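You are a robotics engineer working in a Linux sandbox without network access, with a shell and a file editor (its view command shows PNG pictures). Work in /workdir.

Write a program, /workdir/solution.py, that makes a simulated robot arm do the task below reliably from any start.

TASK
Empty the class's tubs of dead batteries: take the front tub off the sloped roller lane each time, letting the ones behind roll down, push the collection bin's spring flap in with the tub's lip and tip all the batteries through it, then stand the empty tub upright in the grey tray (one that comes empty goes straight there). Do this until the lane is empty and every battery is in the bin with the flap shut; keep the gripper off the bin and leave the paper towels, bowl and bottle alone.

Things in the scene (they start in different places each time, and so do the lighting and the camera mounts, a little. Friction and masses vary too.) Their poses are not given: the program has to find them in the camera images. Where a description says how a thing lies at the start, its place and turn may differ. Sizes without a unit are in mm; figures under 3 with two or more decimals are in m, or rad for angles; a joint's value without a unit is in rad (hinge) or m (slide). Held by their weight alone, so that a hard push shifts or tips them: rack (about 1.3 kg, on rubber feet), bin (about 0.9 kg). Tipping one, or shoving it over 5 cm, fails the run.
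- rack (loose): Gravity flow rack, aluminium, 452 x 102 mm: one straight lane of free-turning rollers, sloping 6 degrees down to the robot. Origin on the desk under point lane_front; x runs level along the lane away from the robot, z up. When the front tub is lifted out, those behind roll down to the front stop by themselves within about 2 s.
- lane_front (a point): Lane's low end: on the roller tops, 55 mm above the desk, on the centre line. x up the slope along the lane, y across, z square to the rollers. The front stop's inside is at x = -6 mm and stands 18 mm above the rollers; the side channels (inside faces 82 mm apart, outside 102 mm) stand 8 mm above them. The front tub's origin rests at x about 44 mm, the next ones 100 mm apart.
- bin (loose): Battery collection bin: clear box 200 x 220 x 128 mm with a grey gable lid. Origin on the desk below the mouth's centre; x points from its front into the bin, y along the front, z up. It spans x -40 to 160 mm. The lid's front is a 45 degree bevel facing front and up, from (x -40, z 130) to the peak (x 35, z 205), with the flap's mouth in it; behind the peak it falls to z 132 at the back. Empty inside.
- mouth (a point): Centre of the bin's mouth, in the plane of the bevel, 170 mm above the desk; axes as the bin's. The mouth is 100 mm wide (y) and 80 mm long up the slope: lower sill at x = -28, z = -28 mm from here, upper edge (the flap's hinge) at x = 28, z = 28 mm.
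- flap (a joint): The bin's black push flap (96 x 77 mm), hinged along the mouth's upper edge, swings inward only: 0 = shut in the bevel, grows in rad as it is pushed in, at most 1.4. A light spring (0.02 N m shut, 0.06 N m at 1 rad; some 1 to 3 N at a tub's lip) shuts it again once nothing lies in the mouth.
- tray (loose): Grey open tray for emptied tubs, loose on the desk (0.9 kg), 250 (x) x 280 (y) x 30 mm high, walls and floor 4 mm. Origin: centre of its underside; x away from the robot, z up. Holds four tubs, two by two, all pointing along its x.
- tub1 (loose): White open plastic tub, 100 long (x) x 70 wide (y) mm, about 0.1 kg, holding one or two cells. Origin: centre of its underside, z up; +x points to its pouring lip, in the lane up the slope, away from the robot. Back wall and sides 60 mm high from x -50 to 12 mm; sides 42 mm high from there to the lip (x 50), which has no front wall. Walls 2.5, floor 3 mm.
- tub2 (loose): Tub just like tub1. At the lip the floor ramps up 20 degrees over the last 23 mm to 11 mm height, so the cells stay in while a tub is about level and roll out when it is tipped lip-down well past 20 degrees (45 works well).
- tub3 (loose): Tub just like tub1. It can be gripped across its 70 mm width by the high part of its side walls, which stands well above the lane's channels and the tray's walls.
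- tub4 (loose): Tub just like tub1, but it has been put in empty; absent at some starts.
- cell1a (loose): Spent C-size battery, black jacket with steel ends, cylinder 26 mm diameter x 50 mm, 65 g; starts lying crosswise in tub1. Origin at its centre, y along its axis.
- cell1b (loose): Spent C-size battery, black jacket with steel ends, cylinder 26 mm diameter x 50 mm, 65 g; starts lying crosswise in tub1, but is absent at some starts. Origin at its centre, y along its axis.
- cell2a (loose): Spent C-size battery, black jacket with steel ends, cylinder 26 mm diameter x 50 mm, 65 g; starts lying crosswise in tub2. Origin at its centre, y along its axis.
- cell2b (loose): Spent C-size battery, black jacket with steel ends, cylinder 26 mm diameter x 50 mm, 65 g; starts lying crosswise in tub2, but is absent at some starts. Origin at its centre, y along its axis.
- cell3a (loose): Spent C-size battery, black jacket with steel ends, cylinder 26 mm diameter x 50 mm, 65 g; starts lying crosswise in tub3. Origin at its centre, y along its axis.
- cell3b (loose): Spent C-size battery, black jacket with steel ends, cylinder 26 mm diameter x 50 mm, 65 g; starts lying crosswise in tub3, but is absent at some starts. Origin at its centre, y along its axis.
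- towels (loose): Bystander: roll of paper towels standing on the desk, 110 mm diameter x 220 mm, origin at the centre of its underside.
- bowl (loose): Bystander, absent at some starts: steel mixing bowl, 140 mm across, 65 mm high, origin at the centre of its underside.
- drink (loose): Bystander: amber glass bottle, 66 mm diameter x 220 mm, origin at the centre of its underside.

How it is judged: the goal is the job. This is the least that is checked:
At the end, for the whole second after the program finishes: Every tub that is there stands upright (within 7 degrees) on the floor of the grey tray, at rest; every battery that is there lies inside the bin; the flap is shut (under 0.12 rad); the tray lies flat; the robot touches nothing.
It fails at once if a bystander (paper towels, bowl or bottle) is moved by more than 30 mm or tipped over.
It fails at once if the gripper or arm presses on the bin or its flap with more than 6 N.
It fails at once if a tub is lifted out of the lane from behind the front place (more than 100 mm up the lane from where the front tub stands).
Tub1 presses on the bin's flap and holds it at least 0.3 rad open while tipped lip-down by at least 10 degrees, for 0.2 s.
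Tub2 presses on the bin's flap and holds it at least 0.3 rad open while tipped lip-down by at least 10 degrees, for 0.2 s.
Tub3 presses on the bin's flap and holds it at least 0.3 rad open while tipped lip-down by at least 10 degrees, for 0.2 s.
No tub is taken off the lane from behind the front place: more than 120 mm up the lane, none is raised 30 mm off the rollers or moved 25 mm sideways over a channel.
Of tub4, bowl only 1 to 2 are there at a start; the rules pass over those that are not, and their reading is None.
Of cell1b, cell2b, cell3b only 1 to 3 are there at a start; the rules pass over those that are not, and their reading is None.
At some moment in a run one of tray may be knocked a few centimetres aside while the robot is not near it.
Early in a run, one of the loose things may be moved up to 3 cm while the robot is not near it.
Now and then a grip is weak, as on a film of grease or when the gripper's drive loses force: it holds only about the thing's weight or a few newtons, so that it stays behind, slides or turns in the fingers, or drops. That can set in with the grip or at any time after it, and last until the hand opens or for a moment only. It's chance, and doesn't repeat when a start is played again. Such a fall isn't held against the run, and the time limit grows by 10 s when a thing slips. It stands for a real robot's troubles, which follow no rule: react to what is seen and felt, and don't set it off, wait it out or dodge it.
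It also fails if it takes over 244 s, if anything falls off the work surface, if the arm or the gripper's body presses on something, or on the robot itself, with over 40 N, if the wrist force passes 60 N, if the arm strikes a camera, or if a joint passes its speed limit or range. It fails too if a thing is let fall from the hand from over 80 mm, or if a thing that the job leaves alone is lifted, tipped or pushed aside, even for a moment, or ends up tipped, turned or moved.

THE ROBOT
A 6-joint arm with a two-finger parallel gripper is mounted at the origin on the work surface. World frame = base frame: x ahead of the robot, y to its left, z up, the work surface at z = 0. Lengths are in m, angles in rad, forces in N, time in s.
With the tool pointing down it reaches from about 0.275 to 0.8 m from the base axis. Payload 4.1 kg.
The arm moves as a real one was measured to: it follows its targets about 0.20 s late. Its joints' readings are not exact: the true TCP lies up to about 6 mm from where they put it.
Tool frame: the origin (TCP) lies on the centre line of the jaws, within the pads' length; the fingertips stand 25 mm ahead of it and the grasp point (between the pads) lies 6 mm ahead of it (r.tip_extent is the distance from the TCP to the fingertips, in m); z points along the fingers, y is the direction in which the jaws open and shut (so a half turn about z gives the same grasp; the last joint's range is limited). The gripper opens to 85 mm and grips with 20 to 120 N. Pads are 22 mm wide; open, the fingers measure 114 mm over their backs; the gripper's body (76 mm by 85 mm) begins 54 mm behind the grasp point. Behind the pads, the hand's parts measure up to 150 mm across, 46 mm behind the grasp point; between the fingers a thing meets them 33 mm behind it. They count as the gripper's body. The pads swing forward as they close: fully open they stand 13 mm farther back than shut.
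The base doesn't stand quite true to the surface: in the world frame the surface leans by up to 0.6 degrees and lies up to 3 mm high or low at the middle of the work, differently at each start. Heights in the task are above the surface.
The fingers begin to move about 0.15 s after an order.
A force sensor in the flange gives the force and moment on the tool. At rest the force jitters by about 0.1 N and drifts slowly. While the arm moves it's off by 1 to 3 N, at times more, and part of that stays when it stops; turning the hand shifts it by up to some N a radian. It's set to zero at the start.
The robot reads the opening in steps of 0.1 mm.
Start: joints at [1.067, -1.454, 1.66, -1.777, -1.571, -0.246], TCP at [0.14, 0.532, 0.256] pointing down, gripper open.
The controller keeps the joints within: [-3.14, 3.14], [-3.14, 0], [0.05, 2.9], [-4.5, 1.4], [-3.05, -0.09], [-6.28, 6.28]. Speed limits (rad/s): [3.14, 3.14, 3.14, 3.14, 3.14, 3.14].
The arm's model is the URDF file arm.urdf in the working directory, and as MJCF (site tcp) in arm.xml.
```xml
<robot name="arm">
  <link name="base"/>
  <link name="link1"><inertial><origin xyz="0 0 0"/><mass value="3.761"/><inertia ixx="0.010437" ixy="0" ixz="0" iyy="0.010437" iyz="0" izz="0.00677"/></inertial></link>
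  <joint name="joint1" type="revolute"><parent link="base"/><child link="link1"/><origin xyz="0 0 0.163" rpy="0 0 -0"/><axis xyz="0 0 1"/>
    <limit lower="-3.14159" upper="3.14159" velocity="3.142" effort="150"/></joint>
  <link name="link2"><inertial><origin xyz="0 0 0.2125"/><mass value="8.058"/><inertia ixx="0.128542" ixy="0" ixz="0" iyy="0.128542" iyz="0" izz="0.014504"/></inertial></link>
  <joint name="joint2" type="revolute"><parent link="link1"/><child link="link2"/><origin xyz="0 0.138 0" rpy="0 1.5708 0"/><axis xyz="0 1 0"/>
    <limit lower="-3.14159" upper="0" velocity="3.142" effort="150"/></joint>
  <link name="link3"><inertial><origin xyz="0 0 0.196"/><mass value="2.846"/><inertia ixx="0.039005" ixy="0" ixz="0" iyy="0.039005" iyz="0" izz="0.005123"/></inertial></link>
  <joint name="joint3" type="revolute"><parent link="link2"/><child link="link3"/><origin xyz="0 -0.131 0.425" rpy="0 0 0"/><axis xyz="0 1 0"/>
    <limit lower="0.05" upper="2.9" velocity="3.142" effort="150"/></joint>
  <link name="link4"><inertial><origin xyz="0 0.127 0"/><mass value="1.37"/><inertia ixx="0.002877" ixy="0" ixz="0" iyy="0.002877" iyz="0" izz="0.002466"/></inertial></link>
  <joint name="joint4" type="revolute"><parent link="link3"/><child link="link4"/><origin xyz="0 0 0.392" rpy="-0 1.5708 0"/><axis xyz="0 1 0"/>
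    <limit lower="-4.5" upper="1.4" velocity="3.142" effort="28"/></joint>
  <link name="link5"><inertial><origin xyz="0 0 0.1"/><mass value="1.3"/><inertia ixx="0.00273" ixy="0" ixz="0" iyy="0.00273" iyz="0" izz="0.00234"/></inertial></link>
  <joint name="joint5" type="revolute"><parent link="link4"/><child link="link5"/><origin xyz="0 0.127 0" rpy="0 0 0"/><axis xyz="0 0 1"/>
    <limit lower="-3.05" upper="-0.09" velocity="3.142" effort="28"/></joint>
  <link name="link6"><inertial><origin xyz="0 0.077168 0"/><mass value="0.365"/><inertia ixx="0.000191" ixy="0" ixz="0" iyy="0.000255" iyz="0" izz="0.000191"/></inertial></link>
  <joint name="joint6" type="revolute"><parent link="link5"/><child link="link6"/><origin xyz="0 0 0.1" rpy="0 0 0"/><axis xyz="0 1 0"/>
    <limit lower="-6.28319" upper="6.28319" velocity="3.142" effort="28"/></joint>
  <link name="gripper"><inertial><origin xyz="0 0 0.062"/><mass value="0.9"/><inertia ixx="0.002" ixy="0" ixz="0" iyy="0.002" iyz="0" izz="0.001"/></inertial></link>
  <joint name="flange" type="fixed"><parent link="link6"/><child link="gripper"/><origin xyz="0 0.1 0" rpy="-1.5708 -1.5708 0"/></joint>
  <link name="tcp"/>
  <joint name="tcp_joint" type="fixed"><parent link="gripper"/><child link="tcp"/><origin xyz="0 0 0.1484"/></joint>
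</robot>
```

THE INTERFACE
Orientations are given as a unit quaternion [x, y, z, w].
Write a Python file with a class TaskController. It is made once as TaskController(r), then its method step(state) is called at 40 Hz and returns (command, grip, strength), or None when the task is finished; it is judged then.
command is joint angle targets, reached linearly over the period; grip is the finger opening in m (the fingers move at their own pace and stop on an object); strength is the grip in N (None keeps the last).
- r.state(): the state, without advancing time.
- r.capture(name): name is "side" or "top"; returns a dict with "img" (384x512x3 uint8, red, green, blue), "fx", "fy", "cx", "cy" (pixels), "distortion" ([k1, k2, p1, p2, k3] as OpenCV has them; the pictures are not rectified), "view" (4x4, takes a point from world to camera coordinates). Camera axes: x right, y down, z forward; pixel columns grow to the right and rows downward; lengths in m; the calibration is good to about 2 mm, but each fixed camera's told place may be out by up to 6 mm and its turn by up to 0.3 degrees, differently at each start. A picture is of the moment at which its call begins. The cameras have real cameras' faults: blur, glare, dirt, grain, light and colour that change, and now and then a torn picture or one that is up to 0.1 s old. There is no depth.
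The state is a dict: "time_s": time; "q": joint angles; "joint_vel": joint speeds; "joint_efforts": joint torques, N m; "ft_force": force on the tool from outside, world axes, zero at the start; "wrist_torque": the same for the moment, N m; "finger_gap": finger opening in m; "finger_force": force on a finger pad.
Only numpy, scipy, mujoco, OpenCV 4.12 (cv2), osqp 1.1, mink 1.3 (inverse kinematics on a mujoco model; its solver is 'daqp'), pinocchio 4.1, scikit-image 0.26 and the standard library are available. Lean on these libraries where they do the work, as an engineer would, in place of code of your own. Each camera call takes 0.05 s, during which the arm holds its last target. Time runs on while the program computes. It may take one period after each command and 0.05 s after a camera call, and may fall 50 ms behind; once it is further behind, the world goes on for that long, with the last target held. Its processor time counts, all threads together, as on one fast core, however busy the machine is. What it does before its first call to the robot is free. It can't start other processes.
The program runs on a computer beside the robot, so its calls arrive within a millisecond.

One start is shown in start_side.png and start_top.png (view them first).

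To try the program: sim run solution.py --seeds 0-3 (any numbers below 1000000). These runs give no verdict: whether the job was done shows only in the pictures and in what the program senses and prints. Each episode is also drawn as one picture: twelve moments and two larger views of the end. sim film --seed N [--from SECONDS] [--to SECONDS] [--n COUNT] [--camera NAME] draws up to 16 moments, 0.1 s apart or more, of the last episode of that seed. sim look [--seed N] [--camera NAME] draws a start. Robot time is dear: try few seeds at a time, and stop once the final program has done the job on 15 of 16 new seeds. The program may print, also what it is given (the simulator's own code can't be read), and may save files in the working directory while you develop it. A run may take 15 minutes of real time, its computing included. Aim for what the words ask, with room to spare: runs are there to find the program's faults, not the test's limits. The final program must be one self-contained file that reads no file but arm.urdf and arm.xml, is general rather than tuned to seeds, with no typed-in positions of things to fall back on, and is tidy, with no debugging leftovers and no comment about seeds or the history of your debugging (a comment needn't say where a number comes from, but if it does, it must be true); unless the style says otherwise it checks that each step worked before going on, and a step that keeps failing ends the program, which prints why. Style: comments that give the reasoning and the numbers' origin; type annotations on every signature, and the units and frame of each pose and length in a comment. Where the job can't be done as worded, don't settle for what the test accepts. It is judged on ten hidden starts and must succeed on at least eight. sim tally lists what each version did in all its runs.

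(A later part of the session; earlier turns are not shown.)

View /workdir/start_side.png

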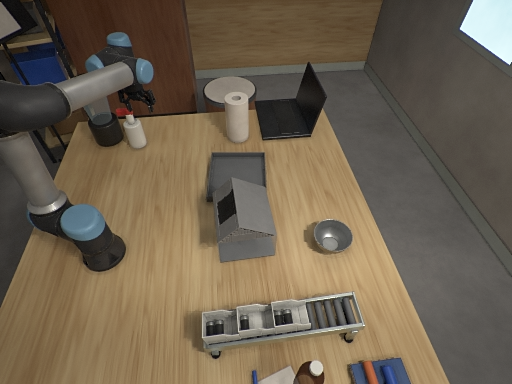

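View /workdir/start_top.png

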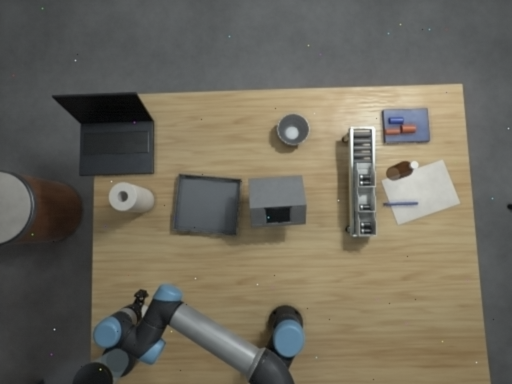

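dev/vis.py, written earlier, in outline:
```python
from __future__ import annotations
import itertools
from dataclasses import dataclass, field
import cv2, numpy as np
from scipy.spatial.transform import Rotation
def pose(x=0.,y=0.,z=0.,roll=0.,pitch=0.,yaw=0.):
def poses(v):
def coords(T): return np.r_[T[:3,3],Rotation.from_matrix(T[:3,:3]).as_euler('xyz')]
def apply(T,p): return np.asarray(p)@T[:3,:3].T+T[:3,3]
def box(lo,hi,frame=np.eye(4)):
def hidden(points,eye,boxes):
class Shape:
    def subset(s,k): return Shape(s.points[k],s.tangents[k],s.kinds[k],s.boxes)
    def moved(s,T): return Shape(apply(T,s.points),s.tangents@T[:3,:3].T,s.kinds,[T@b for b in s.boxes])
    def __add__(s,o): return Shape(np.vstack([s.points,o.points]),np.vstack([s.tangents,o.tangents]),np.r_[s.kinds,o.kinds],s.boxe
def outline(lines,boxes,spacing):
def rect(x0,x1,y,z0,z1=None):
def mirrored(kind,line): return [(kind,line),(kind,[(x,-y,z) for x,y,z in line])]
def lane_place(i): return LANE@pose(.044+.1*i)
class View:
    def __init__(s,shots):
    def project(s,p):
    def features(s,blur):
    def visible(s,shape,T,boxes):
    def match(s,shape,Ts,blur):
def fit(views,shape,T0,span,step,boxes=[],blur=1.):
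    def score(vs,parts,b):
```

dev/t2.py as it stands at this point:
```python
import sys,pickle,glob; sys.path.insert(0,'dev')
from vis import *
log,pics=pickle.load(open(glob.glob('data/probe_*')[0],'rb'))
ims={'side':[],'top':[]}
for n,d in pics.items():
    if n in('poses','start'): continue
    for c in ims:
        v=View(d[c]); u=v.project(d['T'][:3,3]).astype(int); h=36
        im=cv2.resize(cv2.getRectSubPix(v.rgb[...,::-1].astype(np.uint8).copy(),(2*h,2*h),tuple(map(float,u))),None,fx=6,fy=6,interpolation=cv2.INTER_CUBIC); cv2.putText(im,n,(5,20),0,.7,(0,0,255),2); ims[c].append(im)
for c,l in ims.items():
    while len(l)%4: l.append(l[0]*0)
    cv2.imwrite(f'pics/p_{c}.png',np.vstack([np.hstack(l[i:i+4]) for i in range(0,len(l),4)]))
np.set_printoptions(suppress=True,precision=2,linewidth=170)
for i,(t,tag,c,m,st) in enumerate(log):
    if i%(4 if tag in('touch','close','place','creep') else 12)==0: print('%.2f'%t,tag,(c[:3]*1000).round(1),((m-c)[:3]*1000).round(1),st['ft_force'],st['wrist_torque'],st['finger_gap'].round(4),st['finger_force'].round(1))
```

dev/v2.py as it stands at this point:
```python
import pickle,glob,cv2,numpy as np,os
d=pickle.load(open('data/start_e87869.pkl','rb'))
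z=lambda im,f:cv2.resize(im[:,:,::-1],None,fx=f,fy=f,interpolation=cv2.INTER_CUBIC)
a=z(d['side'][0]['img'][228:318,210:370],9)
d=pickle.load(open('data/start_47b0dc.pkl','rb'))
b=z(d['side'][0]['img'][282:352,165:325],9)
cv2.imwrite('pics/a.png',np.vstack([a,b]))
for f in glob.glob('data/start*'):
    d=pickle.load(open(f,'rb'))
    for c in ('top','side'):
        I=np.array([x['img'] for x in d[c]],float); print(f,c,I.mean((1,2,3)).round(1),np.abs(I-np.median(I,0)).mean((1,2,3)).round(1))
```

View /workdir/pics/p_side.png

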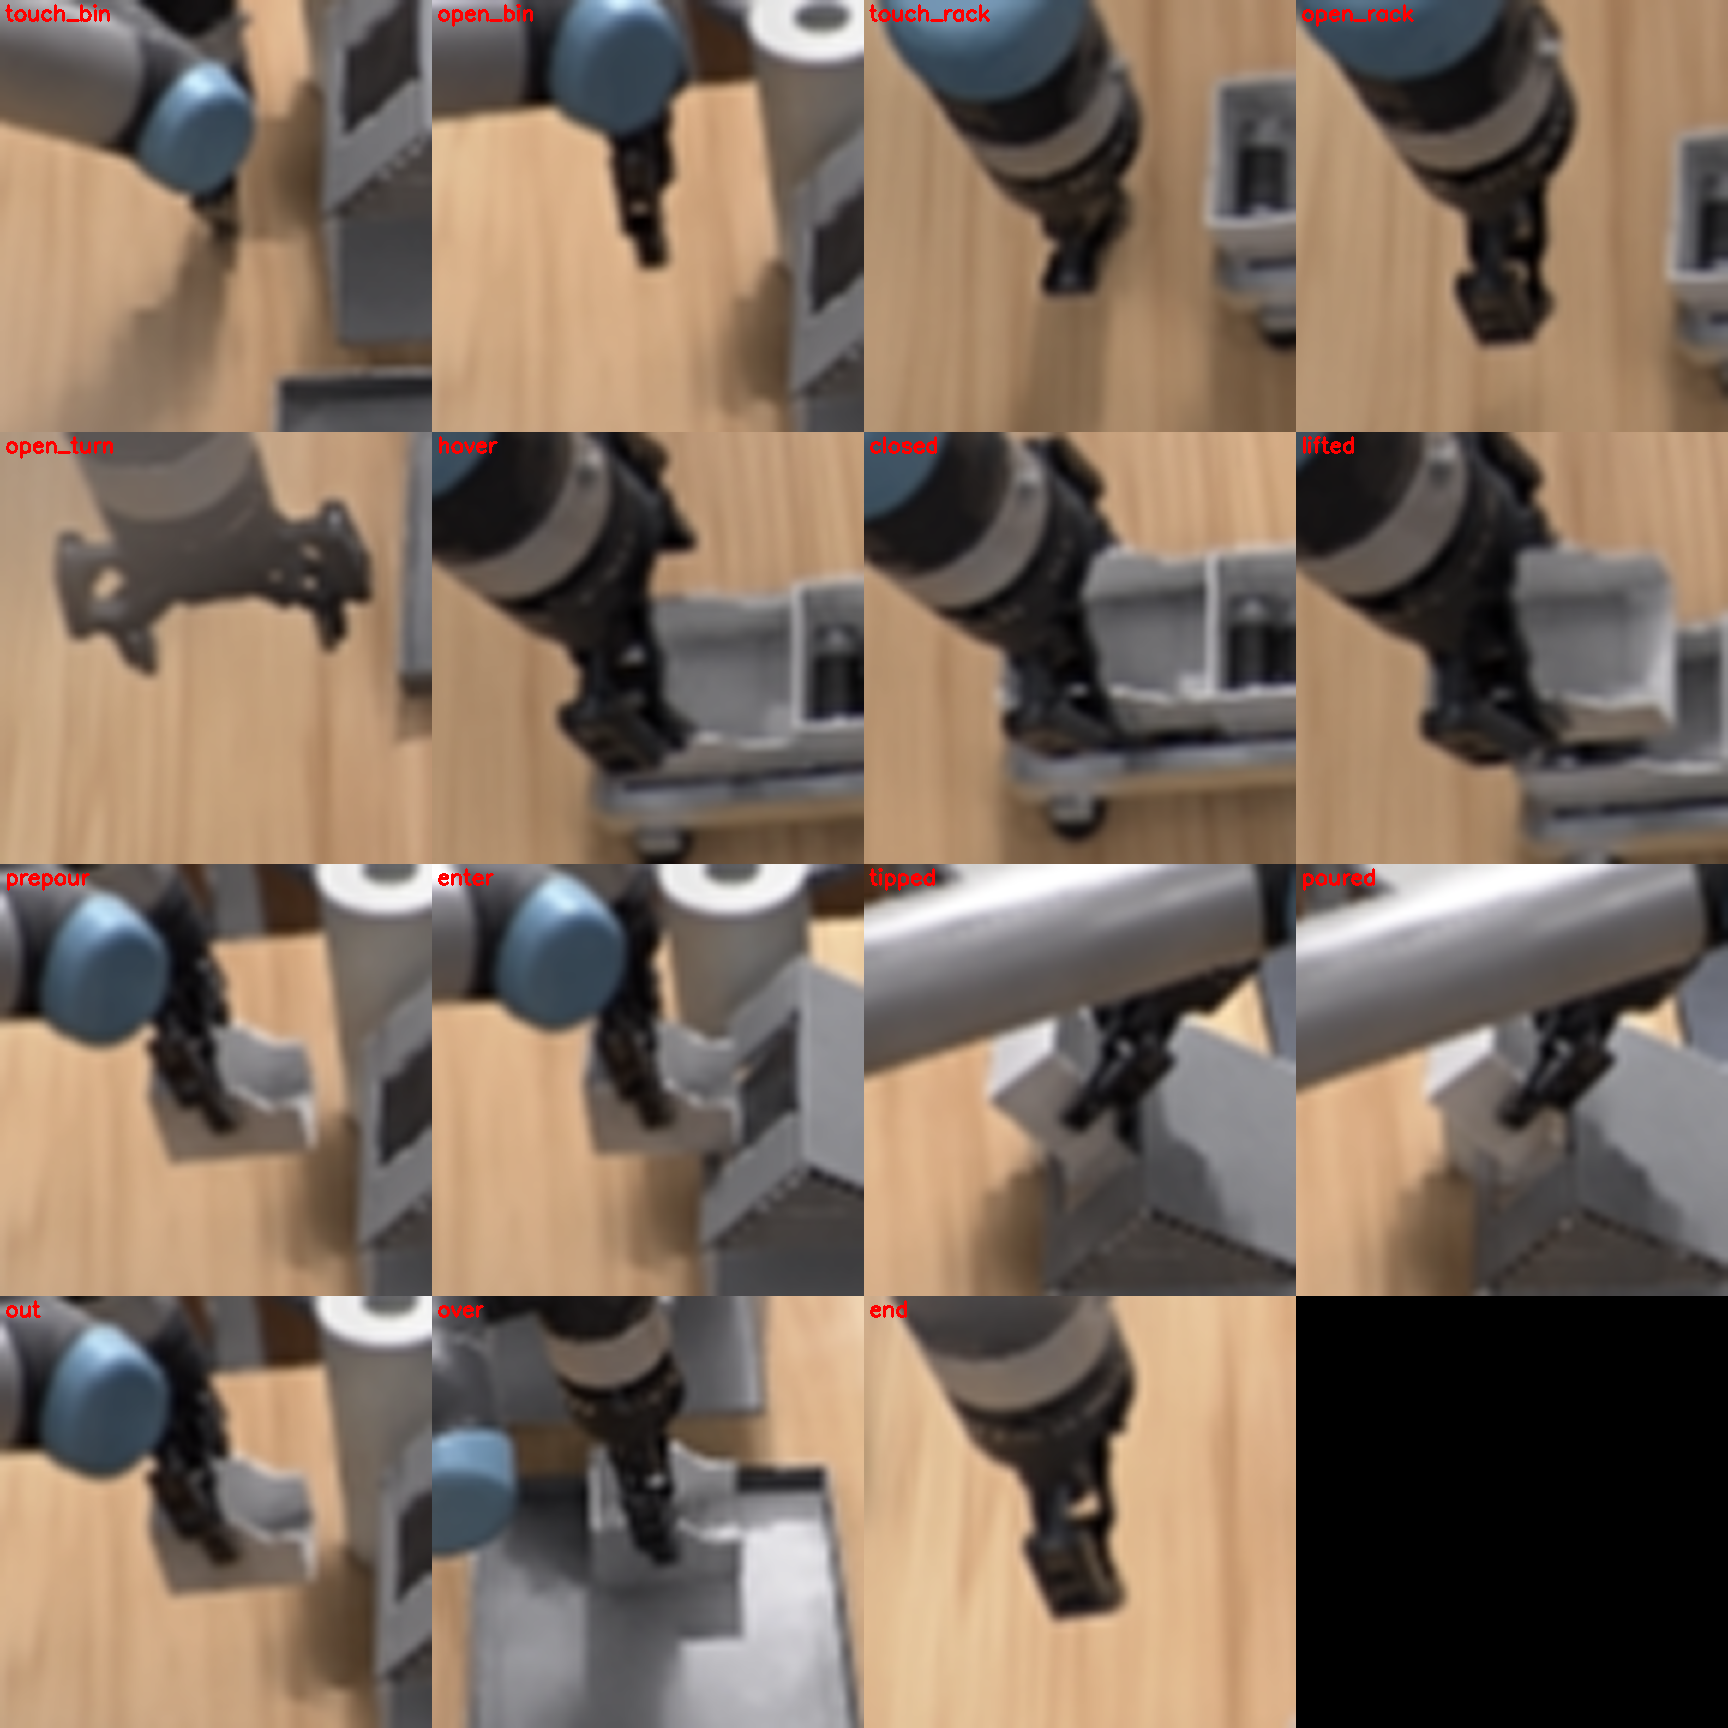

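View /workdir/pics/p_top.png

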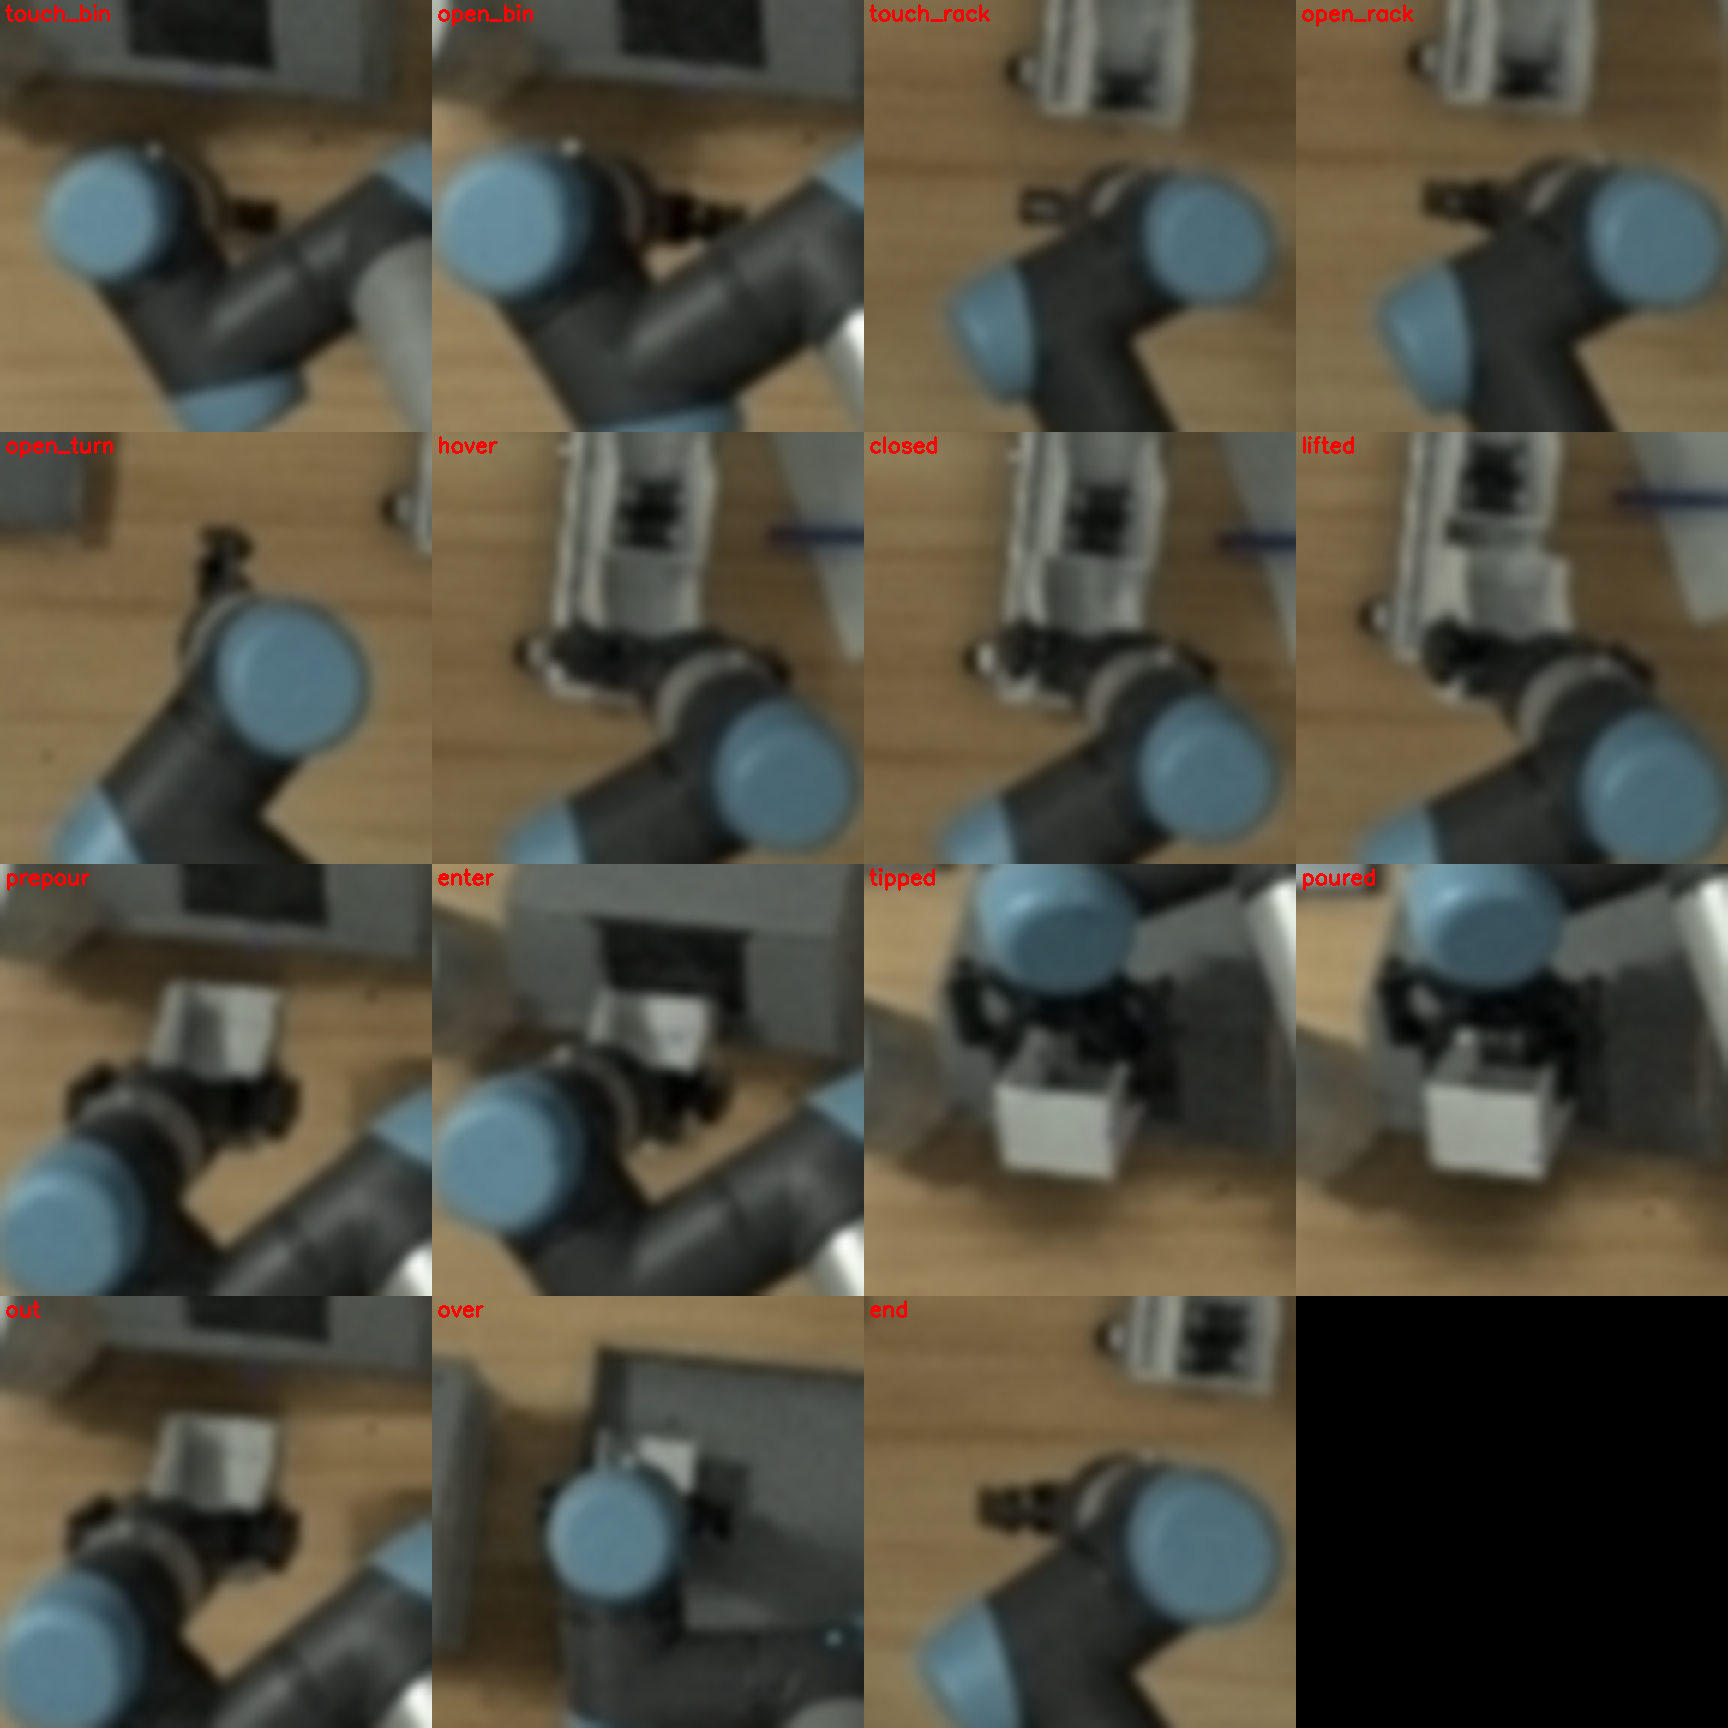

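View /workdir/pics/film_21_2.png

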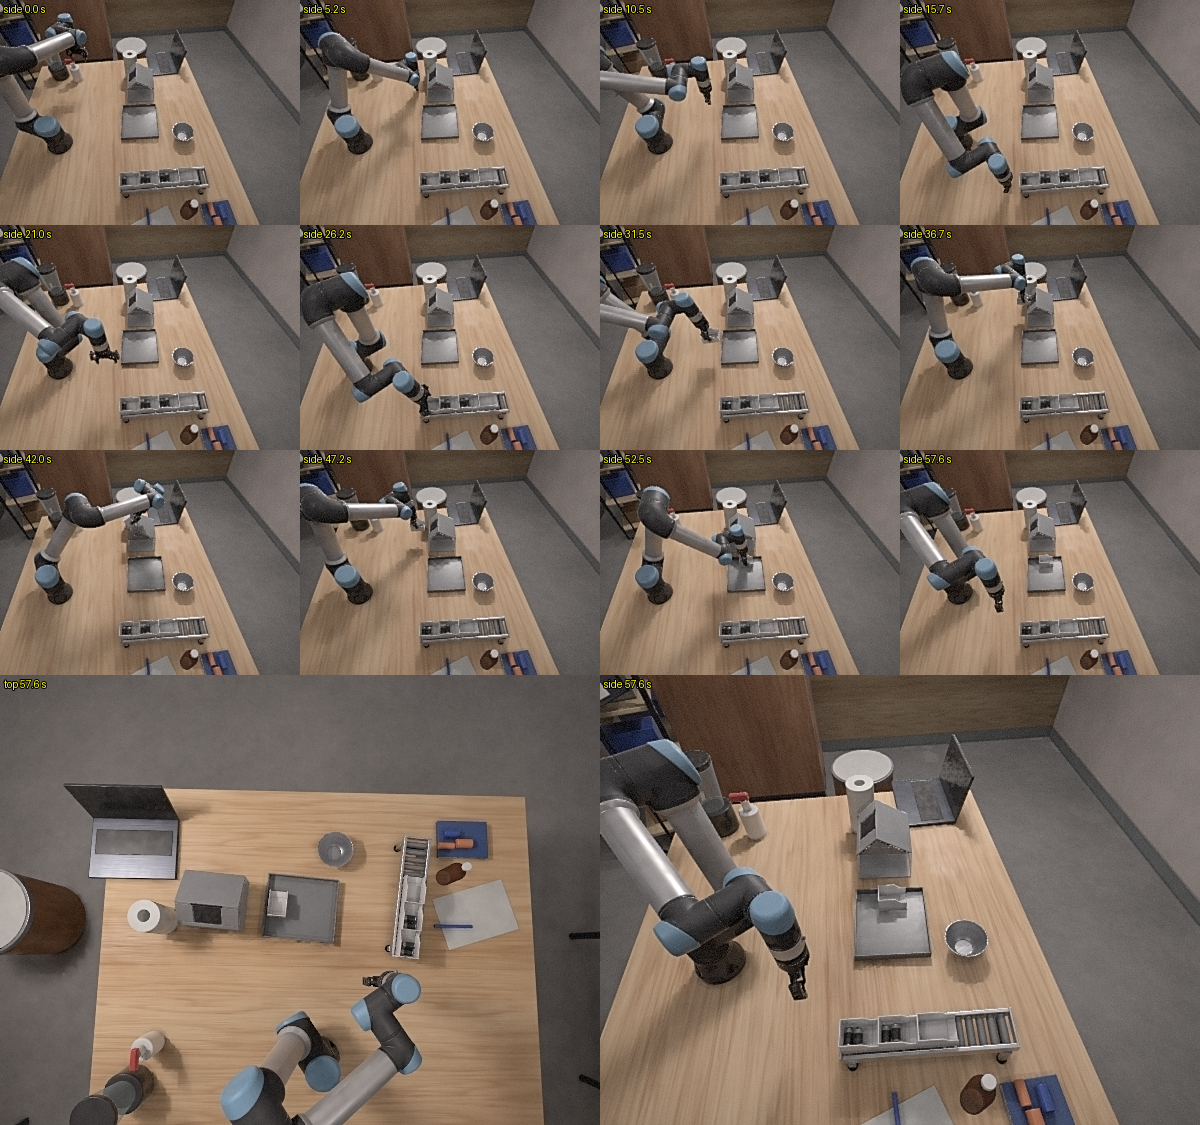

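```bash
cd /workdir; cat > dev/t3.py <<'E'
import sys,pickle,glob; sys.path.insert(0,'dev')
from vis import *
np.set_printoptions(suppress=True,precision=1,linewidth=170)
log,pics=pickle.load(open(glob.glob('data/probe_*')[0],'rb'))
rack,bn,tray=pics['poses']
G=pose(-.015,0,.043,pitch=-np.radians(10))
HAND=[box((-13,-50,-20),(13,-35,22)),box((-13,35,-20),(13,50,22)),box((-22,-75,22),(22,75,75)),box((-42,-42,48),(42,42,290))]
ims=[]
def show(v,sh,T,boxes,c,n):
    u=v.project(c).round(); h=26;F=8
    im=cv2.resize(cv2.getRectSubPix(v.rgb[...,::-1].astype(np.uint8).copy(),(2*h+1,2*h+1),tuple(map(float,u))),None,fx=F,fy=F,interpolation=cv2.INTER_CUBIC)
    p=v.visible(sh,T,boxes)
    for w,k in zip(v.project(apply(T,p.points)),p.kinds): cv2.circle(im,tuple(int(a) for a in (w-u+h+.5)*F),2,(0,0,255) if k else (0,255,0),-1)
    cv2.putText(im,n,(5,20),0,.7,(0,0,255),2); ims.append(im)
for n in ('start','prepour','out','end'):
    for c in ('side','top'):
        v=View(pics[n][c]); T,s=fit([v],BIN,bn,(.03,.03,0,0,0,.06),(.004,.004,0,0,0,.02)); print(n,c,coords(inv(bn)@T)*1000,round(s,2))
for n in ('lifted','prepour','out','over','tipped'):
    d=pics[n]; boxes=[d['T']@b for b in HAND]
    for c in ('side','top'):
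      for k in (0,1,2):
        v=View(d[c][k:k+1]); T0=d['T']@inv(G)
        T,s=fit([v],TUB,T0,(.02,.02,0,0,0,0),(.003,.003,0,0,.05,0),boxes); print(n,c,coords(inv(T0)@T)*1000,round(s,2))
      show(v,TUB,T,boxes,T0[:3,3],n)
lines=[]
for x in (-11,11): lines+=mirrored(STEP,[(x,42.5,25),(x,42.5,-12),(x,50,-12),(x,50,25)])
for y in (42.5,50): lines+=mirrored(STEP,[(-11,y,-12),(11,y,-12)])
FING=outline(lines,[box((-10,43,-11),(10,49,25)),box((-10,-49,-11),(10,-43,25))],4)
for n in ('open_turn','open_bin'):
    d=pics[n]; v=View(d['side']); T,s=fit([v],FING,d['T'],(.016,.016,0,0,0,0),(.002,.002,0,0,0,0)); print(n,(T-d['T'])[:3,3]*1000,s); show(v,FING,T,[],T[:3,3],n)
cv2.imwrite('pics/a.png',np.vstack([np.hstack(ims[i:i+4]) for i in range(0,12,4)]))
E
python dev/t3.py
```

View /workdir/pics/a.png

```text
start side [-1.   2.8  0.   0.   0.  -4.8] 0.6
start top [ 2.7 -0.9  0.   0.   0.  -9.2] 0.58
prepour side [-1.   2.8  0.   0.   0.  -2.8] 0.6
prepour top [ 2.7 -0.6  0.   0.   0.  -9.2] 0.58
out side [11.   2.1  0.   0.   0.  -2.4] 0.59
out top [14.8 -1.4  0.   0.   0.  -7.6] 0.58
end side [10.7  2.4  0.   0.   0.   2.4] 0.58
end top [ 15.   -1.1   0.    0.    0.  -13.2] 0.57
lifted side [0.2 7.1 0.  0.  0.  0. ] 0.5
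lifted side [0.1 7.1 0.  0.  0.  0. ] 0.48
lifted side [0.1 7.3 0.  0.  0.  0. ] 0.5
lifted top [ 0.2  7.3 -0.   0.   0.   0. ] 0.32
lifted top [ 0.2  7.3 -0.   0.   0.   0. ] 0.33
lifted top [ 0.4  7.7 -0.   0.   0.   0. ] 0.31
prepour side [-9.   7.4  0.   0.   0.  -0. ] 0.47
prepour side [-8.8  7.3  0.   0.   0.  -0. ] 0.46
prepour side [-8.8  7.5  0.   0.   0.  -0. ] 0.47
prepour top [-1.   5.2  0.   0.   0.  -0. ] 0.49
prepour top [-1.   6.1  0.   0.   0.  -0. ] 0.5
prepour top [-1.3  6.2  0.   0.   0.  -0. ] 0.5
out side [-8.6  7.1  0.   0.   0.   0. ] 0.47
out side [-8.9  7.   0.   0.   0.   0. ] 0.47
out side [-8.8  7.  -0.   0.   0.   0. ] 0.47
out top [-1.1  5.5  0.   0.   0.   0. ] 0.54
out top [-0.6  5.7  0.   0.   0.   0. ] 0.52
out top [-0.5  5.1 -0.   0.   0.   0. ] 0.53
over side [-5.9 13.1  0.  -0.   0.   0. ] 0.25
over side [-5.9 13.3  0.  -0.   0.   0. ] 0.25
over side [-5.9 13.   0.  -0.   0.   0. ] 0.24
over top [-26.   8.   0.  -0.   0.   0.] 0.44
over top [-25.6   7.9   0.   -0.    0.    0. ] 0.46
over top [-26.   8.   0.  -0.   0.   0.] 0.46
tipped side [-9.6  8.   0.   0.   0.   0. ] 0.35
tipped side [-9.4  7.7 -0.   0.   0.   0. ] 0.35
tipped side [-9.4  7.7 -0.   0.   0.   0. ] 0.35
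tipped top [-6.1  7.3  0.   0.   0.   0. ] 0.58
tipped top [-6.1  7.3  0.   0.   0.   0. ] 0.57
tipped top [-6.1  7.3  0.   0.   0.   0. ] 0.57
open_turn [ 1.5  9.9 -0. ] 0.2427079677581787
open_bin [ 1.5 11.3  0. ] 0.46839046478271484
```

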